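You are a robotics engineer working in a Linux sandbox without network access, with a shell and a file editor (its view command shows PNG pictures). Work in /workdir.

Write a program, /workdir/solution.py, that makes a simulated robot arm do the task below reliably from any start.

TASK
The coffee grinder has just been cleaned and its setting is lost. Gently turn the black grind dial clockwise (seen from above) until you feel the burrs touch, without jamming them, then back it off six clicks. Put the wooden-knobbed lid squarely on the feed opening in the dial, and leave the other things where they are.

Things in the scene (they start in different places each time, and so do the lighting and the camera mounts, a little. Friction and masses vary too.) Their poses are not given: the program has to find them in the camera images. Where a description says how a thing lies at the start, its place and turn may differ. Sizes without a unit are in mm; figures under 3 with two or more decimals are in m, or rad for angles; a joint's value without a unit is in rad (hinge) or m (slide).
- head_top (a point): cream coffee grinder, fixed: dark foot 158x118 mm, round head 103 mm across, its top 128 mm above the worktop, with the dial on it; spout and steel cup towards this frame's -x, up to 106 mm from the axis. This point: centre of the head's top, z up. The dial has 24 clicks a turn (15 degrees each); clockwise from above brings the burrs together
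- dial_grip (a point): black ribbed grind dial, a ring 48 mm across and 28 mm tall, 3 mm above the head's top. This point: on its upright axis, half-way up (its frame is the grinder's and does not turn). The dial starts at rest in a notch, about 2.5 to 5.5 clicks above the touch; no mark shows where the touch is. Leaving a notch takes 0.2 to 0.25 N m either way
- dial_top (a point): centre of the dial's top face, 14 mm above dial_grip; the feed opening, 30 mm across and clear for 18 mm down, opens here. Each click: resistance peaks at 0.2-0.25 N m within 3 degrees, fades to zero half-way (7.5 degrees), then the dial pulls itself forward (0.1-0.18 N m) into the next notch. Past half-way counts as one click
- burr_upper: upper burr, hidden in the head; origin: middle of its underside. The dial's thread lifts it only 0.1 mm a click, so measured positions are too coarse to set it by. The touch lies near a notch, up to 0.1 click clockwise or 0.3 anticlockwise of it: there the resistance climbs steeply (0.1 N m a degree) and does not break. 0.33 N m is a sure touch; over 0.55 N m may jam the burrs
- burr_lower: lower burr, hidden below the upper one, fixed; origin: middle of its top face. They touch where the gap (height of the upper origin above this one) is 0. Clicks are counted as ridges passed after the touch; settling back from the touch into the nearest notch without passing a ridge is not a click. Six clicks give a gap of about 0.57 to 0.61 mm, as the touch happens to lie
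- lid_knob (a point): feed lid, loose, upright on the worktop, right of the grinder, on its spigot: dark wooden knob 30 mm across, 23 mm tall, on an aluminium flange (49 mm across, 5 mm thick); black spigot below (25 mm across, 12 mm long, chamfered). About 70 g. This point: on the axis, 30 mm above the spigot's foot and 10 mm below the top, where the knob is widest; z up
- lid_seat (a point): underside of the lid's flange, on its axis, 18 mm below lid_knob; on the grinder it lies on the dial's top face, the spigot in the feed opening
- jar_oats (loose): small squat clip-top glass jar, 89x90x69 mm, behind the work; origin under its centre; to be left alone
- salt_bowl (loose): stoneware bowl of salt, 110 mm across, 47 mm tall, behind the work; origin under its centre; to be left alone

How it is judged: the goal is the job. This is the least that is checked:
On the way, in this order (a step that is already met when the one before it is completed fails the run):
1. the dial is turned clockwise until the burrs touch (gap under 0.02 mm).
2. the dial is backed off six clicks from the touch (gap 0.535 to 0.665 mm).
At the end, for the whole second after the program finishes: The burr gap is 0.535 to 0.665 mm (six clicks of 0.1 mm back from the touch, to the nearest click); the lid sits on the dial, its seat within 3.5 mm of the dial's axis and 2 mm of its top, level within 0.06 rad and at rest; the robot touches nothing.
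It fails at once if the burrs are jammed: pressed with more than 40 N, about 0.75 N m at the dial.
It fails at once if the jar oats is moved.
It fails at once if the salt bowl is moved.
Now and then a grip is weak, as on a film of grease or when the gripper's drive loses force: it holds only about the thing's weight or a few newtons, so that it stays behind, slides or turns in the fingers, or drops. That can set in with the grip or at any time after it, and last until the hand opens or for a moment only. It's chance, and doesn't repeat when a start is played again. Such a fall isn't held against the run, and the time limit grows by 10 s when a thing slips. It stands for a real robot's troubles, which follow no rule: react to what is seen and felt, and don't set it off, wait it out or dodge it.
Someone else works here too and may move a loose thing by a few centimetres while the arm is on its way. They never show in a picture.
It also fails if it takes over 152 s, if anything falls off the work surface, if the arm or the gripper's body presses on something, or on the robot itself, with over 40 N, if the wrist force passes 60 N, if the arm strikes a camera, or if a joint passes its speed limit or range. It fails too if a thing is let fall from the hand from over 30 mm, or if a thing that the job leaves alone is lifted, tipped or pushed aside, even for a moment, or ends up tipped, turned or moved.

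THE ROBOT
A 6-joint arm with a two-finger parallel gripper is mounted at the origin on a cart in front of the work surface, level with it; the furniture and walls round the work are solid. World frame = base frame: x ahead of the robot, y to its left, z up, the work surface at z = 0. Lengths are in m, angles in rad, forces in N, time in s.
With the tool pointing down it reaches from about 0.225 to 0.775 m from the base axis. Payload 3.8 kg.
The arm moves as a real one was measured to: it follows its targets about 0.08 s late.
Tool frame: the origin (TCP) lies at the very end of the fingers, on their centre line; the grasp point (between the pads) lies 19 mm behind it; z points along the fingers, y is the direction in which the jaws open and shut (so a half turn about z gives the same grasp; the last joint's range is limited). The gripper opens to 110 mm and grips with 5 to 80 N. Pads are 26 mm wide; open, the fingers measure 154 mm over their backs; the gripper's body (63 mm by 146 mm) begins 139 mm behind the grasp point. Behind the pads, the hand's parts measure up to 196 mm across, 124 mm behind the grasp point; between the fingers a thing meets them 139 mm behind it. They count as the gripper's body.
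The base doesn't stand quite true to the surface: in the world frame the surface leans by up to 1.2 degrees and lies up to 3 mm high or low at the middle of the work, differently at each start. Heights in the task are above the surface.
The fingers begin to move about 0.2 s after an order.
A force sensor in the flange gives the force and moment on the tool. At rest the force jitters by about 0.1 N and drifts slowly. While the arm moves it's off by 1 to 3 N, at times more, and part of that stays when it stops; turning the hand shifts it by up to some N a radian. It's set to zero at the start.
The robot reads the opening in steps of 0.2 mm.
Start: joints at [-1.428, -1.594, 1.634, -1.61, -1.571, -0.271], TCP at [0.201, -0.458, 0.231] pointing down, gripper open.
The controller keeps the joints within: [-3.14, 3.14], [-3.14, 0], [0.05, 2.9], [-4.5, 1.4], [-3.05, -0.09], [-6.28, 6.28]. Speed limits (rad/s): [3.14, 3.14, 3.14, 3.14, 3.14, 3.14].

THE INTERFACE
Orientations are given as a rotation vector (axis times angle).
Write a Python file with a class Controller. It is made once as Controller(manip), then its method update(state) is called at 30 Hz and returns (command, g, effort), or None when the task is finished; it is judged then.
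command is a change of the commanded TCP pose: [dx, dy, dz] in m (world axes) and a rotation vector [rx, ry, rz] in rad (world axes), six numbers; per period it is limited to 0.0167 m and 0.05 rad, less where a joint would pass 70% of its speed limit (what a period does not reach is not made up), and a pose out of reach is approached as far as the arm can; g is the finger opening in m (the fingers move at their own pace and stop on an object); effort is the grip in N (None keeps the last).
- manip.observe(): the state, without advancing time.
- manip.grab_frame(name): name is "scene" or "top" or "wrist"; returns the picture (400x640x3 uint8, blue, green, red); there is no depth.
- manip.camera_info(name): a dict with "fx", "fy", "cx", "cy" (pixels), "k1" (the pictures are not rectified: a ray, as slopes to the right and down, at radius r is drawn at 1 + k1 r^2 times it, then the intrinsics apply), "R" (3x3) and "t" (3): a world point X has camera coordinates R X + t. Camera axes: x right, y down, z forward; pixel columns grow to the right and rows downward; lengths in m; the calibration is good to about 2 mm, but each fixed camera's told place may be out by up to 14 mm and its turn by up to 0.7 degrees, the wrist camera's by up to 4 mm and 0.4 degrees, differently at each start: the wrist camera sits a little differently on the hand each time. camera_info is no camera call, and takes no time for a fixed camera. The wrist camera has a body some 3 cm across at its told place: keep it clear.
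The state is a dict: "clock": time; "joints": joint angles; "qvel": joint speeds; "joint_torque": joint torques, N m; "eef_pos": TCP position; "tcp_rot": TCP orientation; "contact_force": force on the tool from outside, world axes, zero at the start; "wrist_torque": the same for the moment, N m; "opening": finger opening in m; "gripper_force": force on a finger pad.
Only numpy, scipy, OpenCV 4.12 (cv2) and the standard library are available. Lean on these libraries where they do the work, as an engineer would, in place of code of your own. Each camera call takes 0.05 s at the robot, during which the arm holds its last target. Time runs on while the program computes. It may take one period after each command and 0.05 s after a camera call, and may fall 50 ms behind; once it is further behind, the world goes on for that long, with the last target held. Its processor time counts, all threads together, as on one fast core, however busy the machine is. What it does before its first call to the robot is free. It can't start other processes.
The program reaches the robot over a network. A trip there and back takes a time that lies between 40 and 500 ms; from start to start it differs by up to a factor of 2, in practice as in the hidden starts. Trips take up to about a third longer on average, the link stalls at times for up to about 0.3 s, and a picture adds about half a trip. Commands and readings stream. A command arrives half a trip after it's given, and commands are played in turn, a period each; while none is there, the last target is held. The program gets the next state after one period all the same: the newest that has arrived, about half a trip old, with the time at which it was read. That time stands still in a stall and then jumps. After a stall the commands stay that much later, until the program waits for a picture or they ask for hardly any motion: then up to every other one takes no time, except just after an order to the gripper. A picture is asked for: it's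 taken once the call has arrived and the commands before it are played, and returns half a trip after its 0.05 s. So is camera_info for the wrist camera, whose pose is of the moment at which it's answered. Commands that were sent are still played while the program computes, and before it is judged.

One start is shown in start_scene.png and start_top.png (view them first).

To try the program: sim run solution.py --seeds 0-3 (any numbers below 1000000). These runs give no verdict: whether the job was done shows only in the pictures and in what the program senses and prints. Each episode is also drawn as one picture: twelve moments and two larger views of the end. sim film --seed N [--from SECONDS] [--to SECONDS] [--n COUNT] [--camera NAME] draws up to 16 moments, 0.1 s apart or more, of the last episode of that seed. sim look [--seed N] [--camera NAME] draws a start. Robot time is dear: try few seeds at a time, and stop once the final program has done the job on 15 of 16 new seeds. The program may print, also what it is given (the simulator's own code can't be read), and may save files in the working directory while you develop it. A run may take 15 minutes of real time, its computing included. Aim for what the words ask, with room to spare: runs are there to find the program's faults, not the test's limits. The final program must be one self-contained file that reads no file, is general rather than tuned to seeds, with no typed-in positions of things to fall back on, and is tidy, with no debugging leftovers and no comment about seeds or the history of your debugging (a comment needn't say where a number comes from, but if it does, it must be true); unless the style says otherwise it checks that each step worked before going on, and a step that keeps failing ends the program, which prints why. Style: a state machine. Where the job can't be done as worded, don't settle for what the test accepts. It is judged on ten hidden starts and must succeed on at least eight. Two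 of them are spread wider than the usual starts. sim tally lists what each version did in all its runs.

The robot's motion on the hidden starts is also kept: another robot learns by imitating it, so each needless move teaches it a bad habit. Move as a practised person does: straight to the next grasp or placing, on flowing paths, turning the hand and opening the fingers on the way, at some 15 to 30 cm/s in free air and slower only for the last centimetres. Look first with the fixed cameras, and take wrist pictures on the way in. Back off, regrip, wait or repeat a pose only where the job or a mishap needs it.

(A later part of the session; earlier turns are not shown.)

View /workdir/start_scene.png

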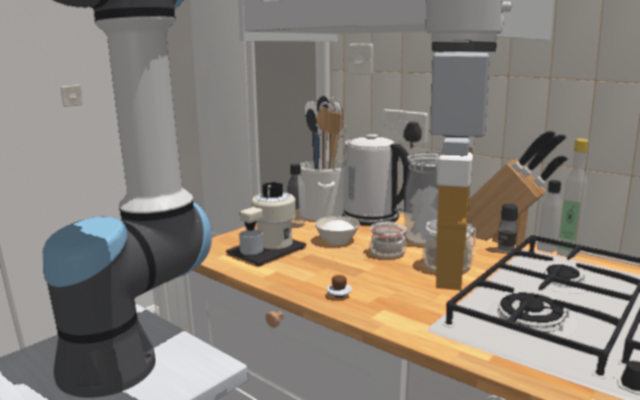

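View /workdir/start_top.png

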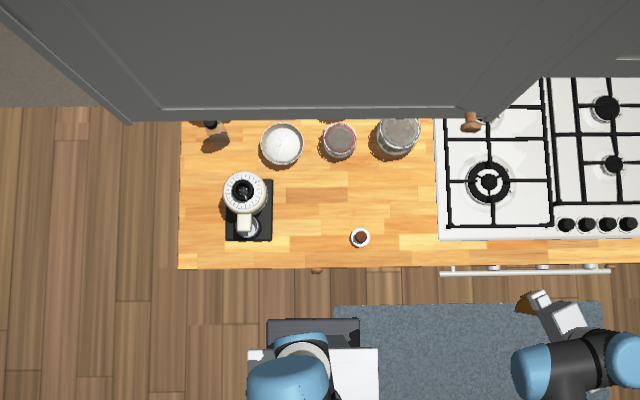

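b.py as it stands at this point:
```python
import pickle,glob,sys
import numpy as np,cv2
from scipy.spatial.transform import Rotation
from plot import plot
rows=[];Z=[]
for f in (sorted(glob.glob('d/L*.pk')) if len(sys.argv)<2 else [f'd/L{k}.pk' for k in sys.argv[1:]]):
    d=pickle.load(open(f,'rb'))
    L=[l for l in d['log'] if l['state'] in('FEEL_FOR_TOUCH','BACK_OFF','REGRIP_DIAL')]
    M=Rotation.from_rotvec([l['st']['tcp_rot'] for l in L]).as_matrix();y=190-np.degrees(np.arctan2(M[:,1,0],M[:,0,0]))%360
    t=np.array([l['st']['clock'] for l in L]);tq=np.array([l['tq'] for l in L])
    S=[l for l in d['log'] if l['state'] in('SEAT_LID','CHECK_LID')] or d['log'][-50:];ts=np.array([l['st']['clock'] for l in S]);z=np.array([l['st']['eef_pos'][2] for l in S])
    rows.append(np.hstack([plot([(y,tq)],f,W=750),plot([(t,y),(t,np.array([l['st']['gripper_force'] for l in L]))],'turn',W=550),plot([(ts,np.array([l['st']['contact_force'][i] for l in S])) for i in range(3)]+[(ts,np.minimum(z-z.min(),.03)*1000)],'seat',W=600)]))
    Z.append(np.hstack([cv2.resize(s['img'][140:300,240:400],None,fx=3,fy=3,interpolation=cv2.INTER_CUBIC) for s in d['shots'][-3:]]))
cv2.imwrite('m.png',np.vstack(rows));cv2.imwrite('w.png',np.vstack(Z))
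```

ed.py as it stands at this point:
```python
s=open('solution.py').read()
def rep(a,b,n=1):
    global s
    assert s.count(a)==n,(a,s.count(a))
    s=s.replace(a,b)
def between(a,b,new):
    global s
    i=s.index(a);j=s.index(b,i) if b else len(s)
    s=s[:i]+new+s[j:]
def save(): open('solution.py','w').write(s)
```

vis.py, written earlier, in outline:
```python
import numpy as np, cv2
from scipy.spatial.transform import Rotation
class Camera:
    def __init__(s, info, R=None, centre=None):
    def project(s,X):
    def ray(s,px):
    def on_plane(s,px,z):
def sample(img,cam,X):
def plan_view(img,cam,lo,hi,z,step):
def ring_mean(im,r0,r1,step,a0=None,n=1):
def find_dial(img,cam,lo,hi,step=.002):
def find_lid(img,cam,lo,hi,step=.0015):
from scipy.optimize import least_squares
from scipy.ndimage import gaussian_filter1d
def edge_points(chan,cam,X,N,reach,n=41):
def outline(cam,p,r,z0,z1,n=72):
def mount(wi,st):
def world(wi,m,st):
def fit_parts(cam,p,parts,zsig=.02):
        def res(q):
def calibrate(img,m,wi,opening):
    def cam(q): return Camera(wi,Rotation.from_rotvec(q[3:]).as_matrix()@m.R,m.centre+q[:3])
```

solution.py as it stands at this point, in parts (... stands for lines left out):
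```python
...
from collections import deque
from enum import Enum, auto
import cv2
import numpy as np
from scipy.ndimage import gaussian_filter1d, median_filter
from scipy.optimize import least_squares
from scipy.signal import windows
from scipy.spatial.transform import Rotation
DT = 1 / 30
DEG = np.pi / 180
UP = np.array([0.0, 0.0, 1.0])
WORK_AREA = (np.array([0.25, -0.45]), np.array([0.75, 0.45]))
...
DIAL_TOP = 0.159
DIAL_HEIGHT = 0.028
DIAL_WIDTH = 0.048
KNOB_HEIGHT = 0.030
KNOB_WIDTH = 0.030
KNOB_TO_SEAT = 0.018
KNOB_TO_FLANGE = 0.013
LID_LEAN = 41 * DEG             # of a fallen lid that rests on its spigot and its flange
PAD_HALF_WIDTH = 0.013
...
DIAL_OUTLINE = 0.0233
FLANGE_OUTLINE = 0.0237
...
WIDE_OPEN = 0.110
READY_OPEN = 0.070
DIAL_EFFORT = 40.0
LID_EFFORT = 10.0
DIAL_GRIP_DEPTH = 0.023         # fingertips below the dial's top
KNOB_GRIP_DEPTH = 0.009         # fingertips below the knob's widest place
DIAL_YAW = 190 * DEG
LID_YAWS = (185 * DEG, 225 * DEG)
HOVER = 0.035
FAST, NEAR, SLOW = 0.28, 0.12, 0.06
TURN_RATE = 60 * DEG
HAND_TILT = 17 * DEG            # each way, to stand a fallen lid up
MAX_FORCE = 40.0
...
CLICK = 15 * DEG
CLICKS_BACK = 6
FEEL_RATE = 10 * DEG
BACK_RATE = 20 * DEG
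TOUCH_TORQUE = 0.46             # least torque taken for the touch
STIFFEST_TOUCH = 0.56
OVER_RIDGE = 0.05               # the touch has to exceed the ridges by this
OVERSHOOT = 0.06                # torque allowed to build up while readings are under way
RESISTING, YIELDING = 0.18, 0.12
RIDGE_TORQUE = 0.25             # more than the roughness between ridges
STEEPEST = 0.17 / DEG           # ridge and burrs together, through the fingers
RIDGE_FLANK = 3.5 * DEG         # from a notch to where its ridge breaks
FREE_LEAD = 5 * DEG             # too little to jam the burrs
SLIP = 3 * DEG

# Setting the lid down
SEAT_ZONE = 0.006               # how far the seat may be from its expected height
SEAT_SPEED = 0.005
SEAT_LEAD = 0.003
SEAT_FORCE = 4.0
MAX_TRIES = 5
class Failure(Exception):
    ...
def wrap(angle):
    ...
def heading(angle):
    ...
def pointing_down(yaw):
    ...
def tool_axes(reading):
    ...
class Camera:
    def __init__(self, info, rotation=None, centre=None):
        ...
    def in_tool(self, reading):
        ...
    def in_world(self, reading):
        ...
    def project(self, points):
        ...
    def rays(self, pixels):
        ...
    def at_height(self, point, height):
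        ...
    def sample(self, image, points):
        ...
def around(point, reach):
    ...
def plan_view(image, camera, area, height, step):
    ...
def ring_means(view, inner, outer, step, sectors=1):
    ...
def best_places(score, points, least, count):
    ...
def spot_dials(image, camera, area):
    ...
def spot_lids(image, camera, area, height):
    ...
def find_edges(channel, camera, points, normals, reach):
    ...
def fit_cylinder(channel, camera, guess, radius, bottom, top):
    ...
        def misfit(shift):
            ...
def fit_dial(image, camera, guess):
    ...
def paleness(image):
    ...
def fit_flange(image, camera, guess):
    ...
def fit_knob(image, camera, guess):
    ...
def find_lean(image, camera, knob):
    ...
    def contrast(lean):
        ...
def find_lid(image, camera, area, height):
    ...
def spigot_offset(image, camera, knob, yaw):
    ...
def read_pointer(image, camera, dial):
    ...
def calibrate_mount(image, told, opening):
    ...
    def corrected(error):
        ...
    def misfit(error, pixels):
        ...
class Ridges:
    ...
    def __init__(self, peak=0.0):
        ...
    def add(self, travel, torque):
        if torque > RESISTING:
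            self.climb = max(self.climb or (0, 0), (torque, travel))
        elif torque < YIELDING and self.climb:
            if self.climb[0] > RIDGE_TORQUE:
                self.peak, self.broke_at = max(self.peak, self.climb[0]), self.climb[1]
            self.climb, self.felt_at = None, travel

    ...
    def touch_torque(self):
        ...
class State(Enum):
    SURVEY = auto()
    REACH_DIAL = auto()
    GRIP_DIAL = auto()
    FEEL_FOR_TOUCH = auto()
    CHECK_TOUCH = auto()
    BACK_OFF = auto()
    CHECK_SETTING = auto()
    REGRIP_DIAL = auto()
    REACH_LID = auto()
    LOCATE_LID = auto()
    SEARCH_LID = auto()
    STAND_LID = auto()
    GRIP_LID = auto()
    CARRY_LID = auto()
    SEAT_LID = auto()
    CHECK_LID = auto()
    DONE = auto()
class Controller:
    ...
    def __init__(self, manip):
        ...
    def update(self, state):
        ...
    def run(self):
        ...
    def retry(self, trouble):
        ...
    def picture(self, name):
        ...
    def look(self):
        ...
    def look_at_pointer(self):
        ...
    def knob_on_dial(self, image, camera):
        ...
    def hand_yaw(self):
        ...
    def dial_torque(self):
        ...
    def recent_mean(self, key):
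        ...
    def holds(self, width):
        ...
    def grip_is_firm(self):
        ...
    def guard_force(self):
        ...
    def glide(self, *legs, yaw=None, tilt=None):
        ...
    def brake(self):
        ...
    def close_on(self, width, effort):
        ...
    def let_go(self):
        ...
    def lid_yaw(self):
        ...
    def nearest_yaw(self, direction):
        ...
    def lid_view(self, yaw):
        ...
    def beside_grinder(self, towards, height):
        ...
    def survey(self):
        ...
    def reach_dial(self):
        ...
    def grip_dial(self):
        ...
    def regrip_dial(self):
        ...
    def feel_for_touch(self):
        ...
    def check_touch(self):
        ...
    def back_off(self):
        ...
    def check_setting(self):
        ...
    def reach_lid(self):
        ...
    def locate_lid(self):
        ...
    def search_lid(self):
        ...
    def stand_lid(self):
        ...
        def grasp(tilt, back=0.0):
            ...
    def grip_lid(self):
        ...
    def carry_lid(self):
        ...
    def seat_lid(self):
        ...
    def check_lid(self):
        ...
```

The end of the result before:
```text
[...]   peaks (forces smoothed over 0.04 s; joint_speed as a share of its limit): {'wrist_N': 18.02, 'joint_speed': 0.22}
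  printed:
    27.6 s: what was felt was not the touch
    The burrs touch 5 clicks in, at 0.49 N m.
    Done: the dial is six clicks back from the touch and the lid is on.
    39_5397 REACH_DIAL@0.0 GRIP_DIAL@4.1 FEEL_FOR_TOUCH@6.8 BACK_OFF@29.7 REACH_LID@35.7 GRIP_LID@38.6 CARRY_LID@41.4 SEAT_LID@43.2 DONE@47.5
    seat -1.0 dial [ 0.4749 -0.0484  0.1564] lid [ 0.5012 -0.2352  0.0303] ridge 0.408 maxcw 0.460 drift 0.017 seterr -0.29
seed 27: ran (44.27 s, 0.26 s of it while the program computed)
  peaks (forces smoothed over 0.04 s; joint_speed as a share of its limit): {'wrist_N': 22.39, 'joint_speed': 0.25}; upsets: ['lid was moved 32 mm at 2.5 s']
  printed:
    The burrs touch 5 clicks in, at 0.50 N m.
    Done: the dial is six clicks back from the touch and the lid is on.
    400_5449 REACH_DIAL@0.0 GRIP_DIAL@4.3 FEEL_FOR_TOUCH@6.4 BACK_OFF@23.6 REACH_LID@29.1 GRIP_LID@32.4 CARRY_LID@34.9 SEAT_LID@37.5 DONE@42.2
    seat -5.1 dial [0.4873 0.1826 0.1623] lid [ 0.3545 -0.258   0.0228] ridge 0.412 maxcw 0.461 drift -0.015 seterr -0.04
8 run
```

```bash
cd /workdir; python3 b.py 39_5397 400_5449 423_5433 88_5663; python3 - <<'E'
import pickle,cv2,numpy as np,glob
d=pickle.load(open('drops2/L151_5632.pk','rb'));Z=[s['img'] for s in d['shots'][-4:]]
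F=[cv2.resize(pickle.load(open(f,'rb'))['shots'][-1]['img'][140:300,240:400],None,fx=2,fy=2) for f in sorted(glob.glob('d/L*.pk'))]
cv2.imwrite('w.png',np.vstack([np.hstack(Z[:2]),np.hstack(Z[2:]),np.hstack(F[:4]),np.hstack(F[4:8])]))
E
sim film --seed 19 --from 10.8 --to 13.8 --n 12 --camera scene
```

View /workdir/m.png

View /workdir/w.png

```text
picture: /workdir/pics/part_2_19.png
```

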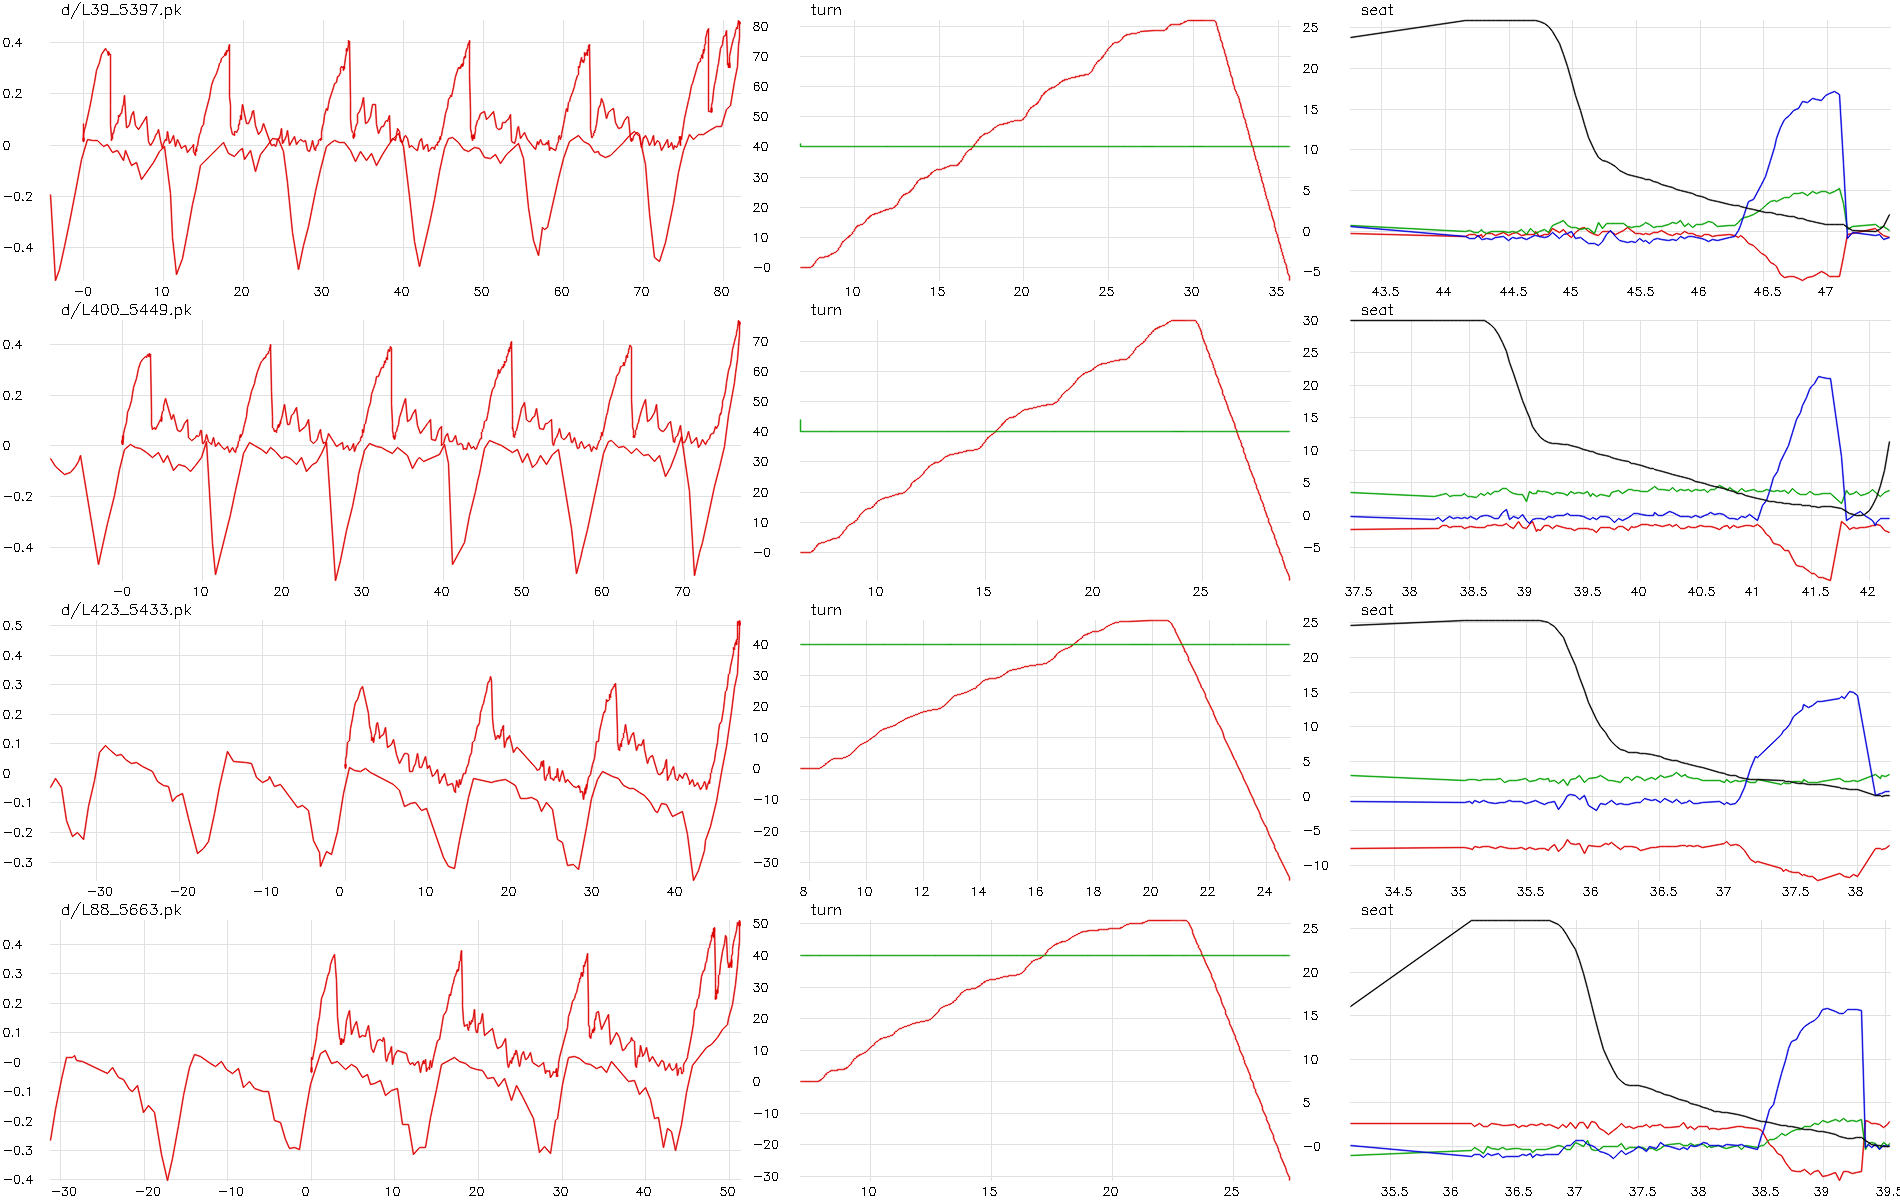

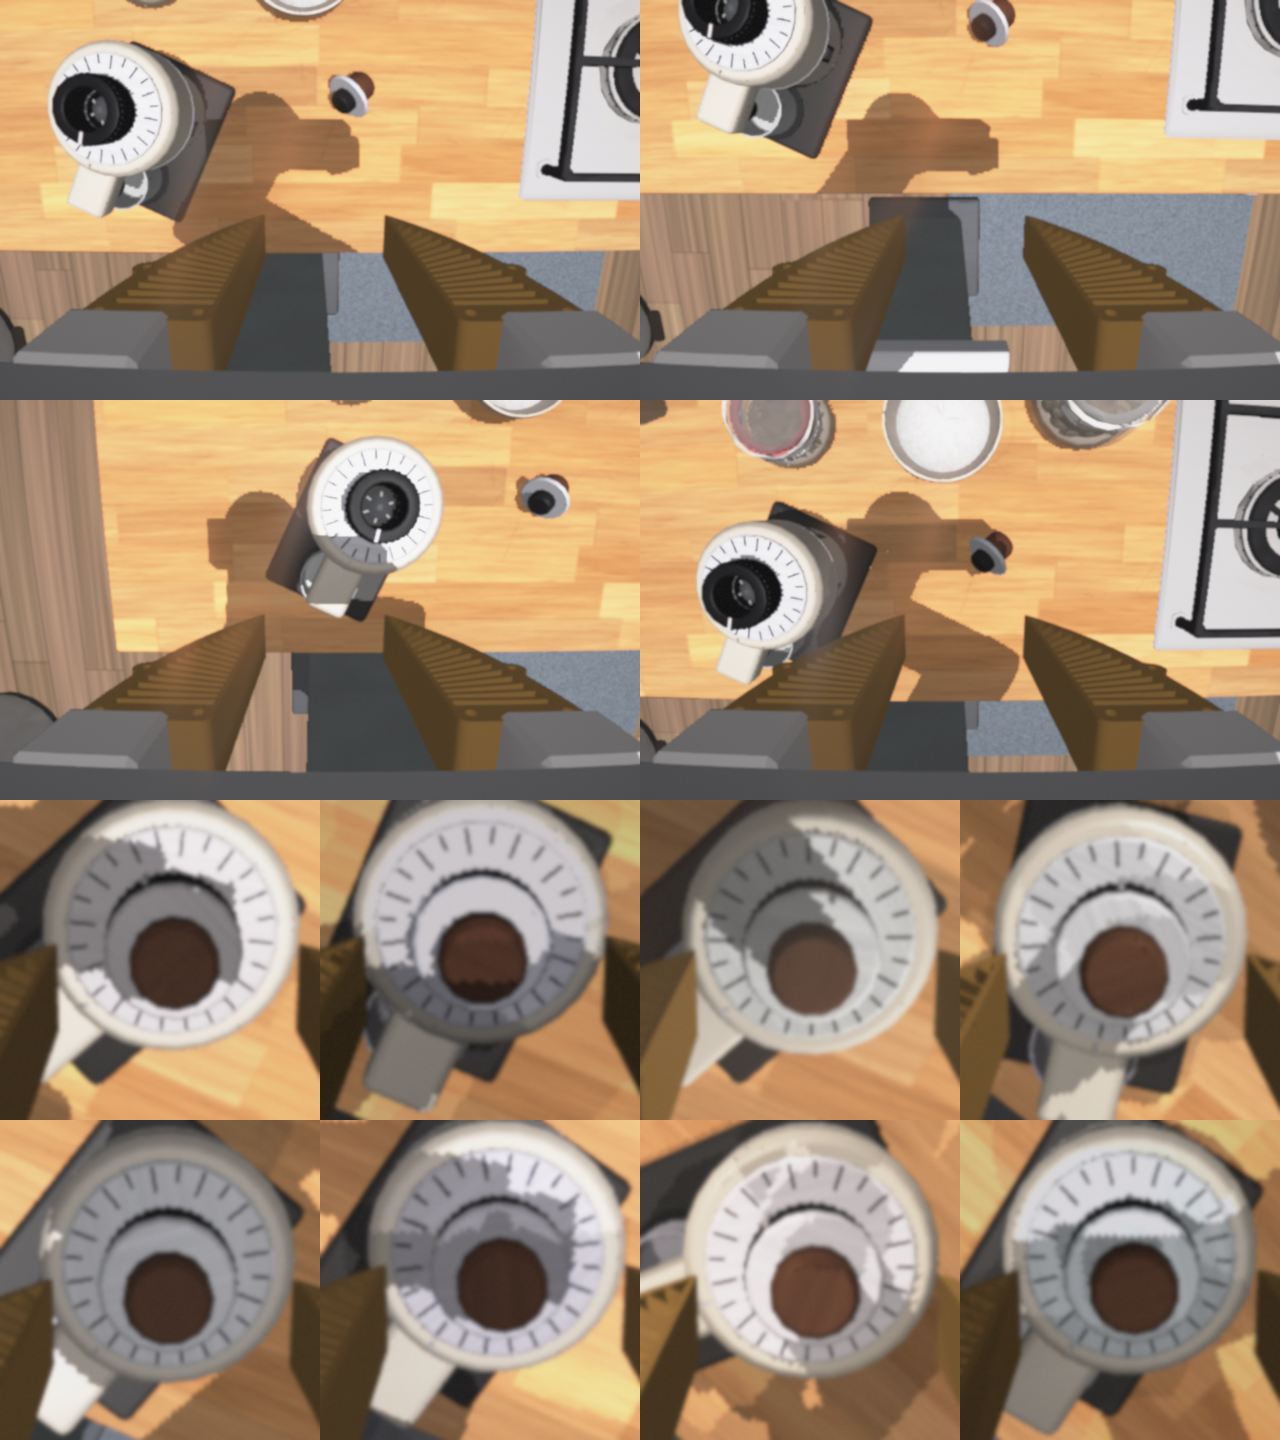

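```bash
cd /workdir; python3 - <<'E'
from ed import *
rep("        elif torque < YIELDING and self.climb:\n","        elif torque < YIELDING and self.climb and travel > self.climb[1] + RIDGE_CREST:\n")
rep("FREE_LEAD =","RIDGE_CREST = 2 * DEG           # past the break, by when burrs met on the flank would show\nFREE_LEAD =")
rep("SLIP = 3 * DEG","SLIP = 2.5 * DEG")
save()
E
python3 - <<'E'
import pickle,cv2,numpy as np
A=[];B=[]
for k in range(6):
    d=pickle.load(open(f'd/p{k}.pk','rb'))
    A.append(cv2.convertScaleAbs(cv2.resize(d['top'][100:160,110:190],None,fx=4,fy=4,interpolation=cv2.INTER_NEAREST),alpha=1.8));B.append(cv2.convertScaleAbs(cv2.resize(d['scene'][0:60,200:280],None,fx=4,fy=4,interpolation=cv2.INTER_NEAREST),alpha=3,beta=-250))
cv2.imwrite('m.png',np.vstack([np.hstack(A),np.hstack(B)]))
E
sim film --seed 21 --from 4 --to 38 --n 12 --camera top
```

View /workdir/m.png

View /workdir/pics/part_3_21.png

```text
picture: /workdir/pics/part_3_21.png
```

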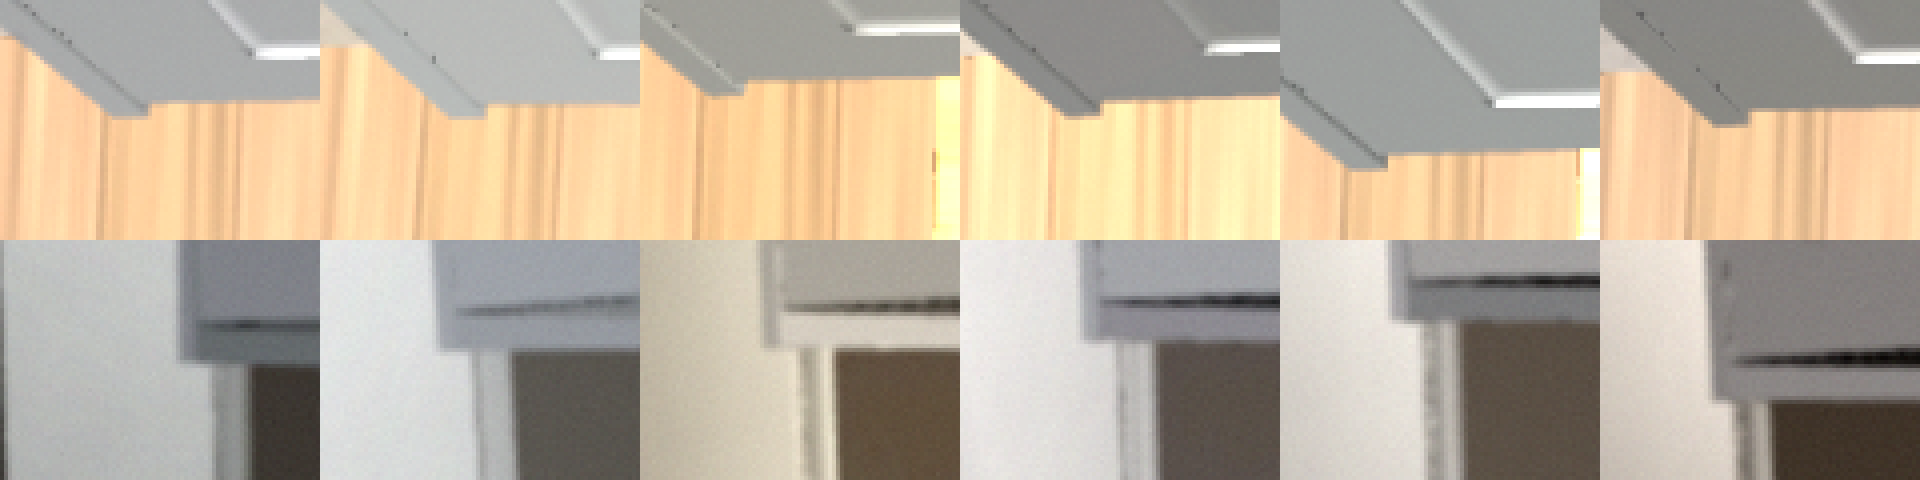

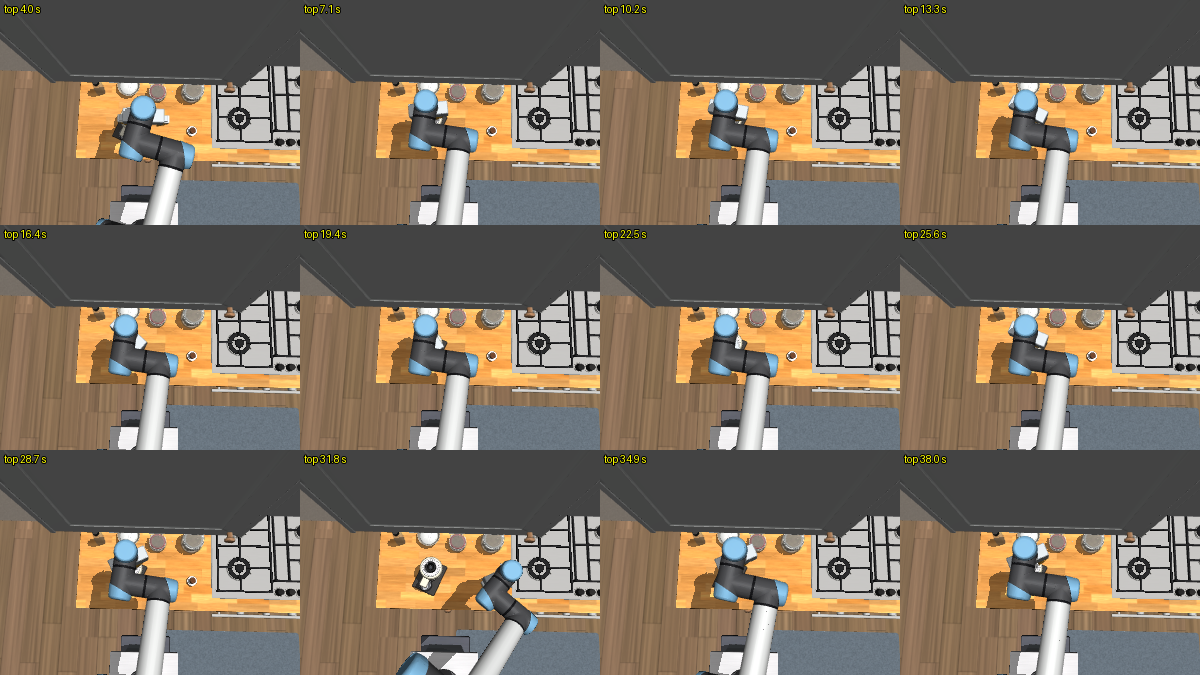

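```bash
cd /workdir; cat > a3.py <<'E'
import pickle
from vis import *
np.set_printoptions(precision=3,suppress=True)
T=[(112,117),(452,117),(710,96),(1068,116),(1352,170),(1714,126)];S=[(180,362),(438,350),(763,346),(1084,341),(1393,320),(1712,400)]
for k in range(6):
    d=pickle.load(open(f'd/p{k}.pk','rb')); a=Camera(d['top_i']);b=Camera(d['scene_i'])
    r1=a.ray([(T[k][0]-320*k)/4+109.5,T[k][1]/4+99.5])[0];r2=b.ray([(S[k][0]-320*k)/4+199.5,(S[k][1]-240)/4-.5])[0]
    t=np.linalg.lstsq(np.c_[r1,-r2],b.centre-a.centre,rcond=None)[0];print(a.centre+t[0]*r1,b.centre+t[1]*r2)
E
python3 a3.py; mkdir -p full; mv d/L*.pk full/
cat > sliptail.py <<'E'
_B2=Controller
class Controller(_B2):
    """grease: the pads lose the dial while the readings look normal"""
    n=0;on=False;used=False;fake=-1
    def __init__(s,m):
        super().__init__(m);s.mode=MODES[int(abs(m.camera_info('top')['t'][0])*1e4)]
    def holds(s,w): return s.reading['clock']<s.fake or super().holds(w)
    def grip_is_firm(s): return (s.reading['clock']<s.fake and s.opening==0 and s.on is not None) or super().grip_is_firm()
    def reach_lid(s):
        yield from s.let_go()
        for _ in range(20): yield
        s.look_at_pointer();return State.DONE
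    def hook(s,out):
        st,t0,dur,kind=s.mode
        if s.state.name==st: s.n+=1
        trig=s.n>t0 if t0>0 else (s.n and s.dial_torque()>.3 and s.first_notch-s.yaw-s.pointer_lead>-t0*DEG)
        if trig and not s.used: s.used=s.on=True;s.k=0;print('inject',s.mode,s.reading['clock'])
        if s.on:
            s.k+=1
            if s.k>dur or s.opening>0: s.on=False
            if s.opening>0: s.fake=-1
            elif kind=='grease': s.fake=s.reading['clock']+1.5;return out[0],.0505,out[2]
            else: return out[0],out[1],5
        return out
MODES={240:('FEEL_FOR_TOUCH',150,9999,'grease'),171:('BACK_OFF',40,9999,'grease'),88:('BACK_OFF',50,12,'grease'),423:('FEEL_FOR_TOUCH',-44,25,'grease'),225:('FEEL_FOR_TOUCH',200,9999,'drive'),350:('FEEL_FOR_TOUCH',120,30,'grease')}
E
cat solution.py devtail.py sliptail.py > dev.py; sim run dev.py --seeds 20-25 | grep -v drawn; python3 b.py
```

View /workdir/m.png

```text
[0.577 0.309 0.478] [0.566 0.318 0.478]
[0.592 0.305 0.503] [0.594 0.304 0.503]
[0.581 0.327 0.487] [0.595 0.314 0.487]
[0.594 0.311 0.493] [0.583 0.321 0.493]
[0.58  0.314 0.487] [0.577 0.317 0.487]
[0.585 0.304 0.484] [0.579 0.309 0.484]
seed 20: ran (47.0 s, 0.17 s of it while the program computed)
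  peaks (forces smoothed over 0.04 s; joint_speed as a share of its limit): {'wrist_N': 8.85, 'joint_speed': 0.23}; upsets: ['lid was moved 26 mm at 3.4 s']
  printed:
    inject ('FEEL_FOR_TOUCH', 150, 9999, 'grease') 12.2417
    18.4 s: the grip on the dial is weak
    The burrs touch 5 clicks in, at 0.49 N m.
    Done: the dial is six clicks back from the touch and the lid is on.
    240_5463 REACH_DIAL@0.0 GRIP_DIAL@4.5 FEEL_FOR_TOUCH@7.2 REGRIP_DIAL@17.5 FEEL_FOR_TOUCH@20.2 BACK_OFF@37.1 REACH_LID@42.7 DONE@44.5
    seat -168.9 dial [0.5095 0.0821 0.1599] lid [ 0.4635 -0.2559  0.0309] ridge 0.357 maxcw 0.459 drift 0.049 seterr -0.62
seed 21: ran (37.15 s, 0.19 s of it while the program computed)
  peaks (forces smoothed over 0.04 s; joint_speed as a share of its limit): {'wrist_N': 3.64, 'joint_speed': 0.22}
  printed:
    The burrs touch 5 clicks in, at 0.48 N m.
    inject ('BACK_OFF', 40, 9999, 'grease') 25.7
    28.5 s: the grip on the dial is weak
    Done: the dial is six clicks back from the touch and the lid is on.
    171_5839 REACH_DIAL@0.0 GRIP_DIAL@4.0 FEEL_FOR_TOUCH@6.3 BACK_OFF@23.8 REGRIP_DIAL@27.8 BACK_OFF@29.9 REACH_LID@33.5 DONE@35.0
    seat -165.8 dial [0.5309 0.0688 0.1568] lid [ 0.4909 -0.2212  0.0278] ridge 0.380 maxcw 0.453 drift 0.011 seterr -2.73
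seed 22: ran (37.16 s, 0.2 s of it while the program computed)
  peaks (forces smoothed over 0.04 s; joint_speed as a share of its limit): {'wrist_N': 3.93, 'joint_speed': 0.21}
  printed:
    21.2 s: what was felt was not the touch
    The burrs touch 3 clicks in, at 0.48 N m.
    inject ('BACK_OFF', 50, 12, 'grease') 25.7167
    30.1 s: the grip on the dial is weak
    Done: the dial is six clicks back from the touch and the lid is on.
    88_5663 REACH_DIAL@0.0 GRIP_DIAL@4.1 FEEL_FOR_TOUCH@7.1 BACK_OFF@23.0 REGRIP_DIAL@29.0 BACK_OFF@32.2 REACH_LID@32.8 DONE@34.7
    seat -166.4 dial [ 0.4987 -0.0734  0.1574] lid [ 0.4307 -0.2414  0.0284] ridge 0.374 maxcw 0.457 drift 0.041 seterr 0.26
seed 23: ran (34.87 s, 0.29 s of it while the program computed)
  peaks (forces smoothed over 0.04 s; joint_speed as a share of its limit): {'wrist_N': 5.93, 'joint_speed': 0.25}; upsets: ['lid was moved 27 mm at 3.2 s']
  printed:
    inject ('FEEL_FOR_TOUCH', -44, 25, 'grease') 20.075
    21.7 s: the grip on the dial is weak
    The burrs touch 3 clicks in, at 0.48 N m.
    Done: the dial is six clicks back from the touch and the lid is on.
    423_5433 REACH_DIAL@0.0 GRIP_DIAL@5.1 FEEL_FOR_TOUCH@7.8 REGRIP_DIAL@20.8 FEEL_FOR_TOUCH@23.8 BACK_OFF@24.9 REACH_LID@30.6 DONE@32.5
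    seat -169.2 dial [0.4968 0.2255 0.1602] lid [ 0.3708 -0.2465  0.0312] ridge 0.340 maxcw 0.456 drift -0.119 seterr -1.0
seed 24: ran (38.45 s, 0.23 s of it while the program computed)
  peaks (forces smoothed over 0.04 s; joint_speed as a share of its limit): {'wrist_N': 9.91, 'joint_speed': 0.22}; upsets: ['lid was moved 35 mm at 3.3 s']
  printed:
    inject ('FEEL_FOR_TOUCH', 200, 9999, 'drive') 13.3333
    13.9 s: the grip on the dial is weak
    The burrs touch 5 clicks in, at 0.50 N m.
    Done: the dial is six clicks back from the touch and the lid is on.
    225_5273 REACH_DIAL@0.0 GRIP_DIAL@4.2 FEEL_FOR_TOUCH@6.7 REGRIP_DIAL@13.9 FEEL_FOR_TOUCH@15.8 BACK_OFF@28.9 REACH_LID@34.5 DONE@36.2
    seat -169.7 dial [0.5073 0.0178 0.1607] lid [ 0.4593 -0.2242  0.0317] ridge 0.339 maxcw 0.452 drift -0.045 seterr 1.42
seed 25: ran (38.21 s, 0.12 s of it while the program computed)
  peaks (forces smoothed over 0.04 s; joint_speed as a share of its limit): {'wrist_N': 11.23, 'joint_speed': 0.25}
  printed:
    inject ('FEEL_FOR_TOUCH', 120, 30, 'grease') 11.525
    The burrs touch 4 clicks in, at 0.49 N m.
    Done: the dial is six clicks back from the touch and the lid is on.
    350_5322 REACH_DIAL@0.0 GRIP_DIAL@5.0 FEEL_FOR_TOUCH@7.6 BACK_OFF@28.1 REACH_LID@33.8 DONE@35.7
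    seat -168.6 dial [0.4885 0.1624 0.1596] lid [ 0.4605 -0.0536  0.0306] ridge 0.392 maxcw 0.457 drift 0.003 seterr -0.84
6 run
```

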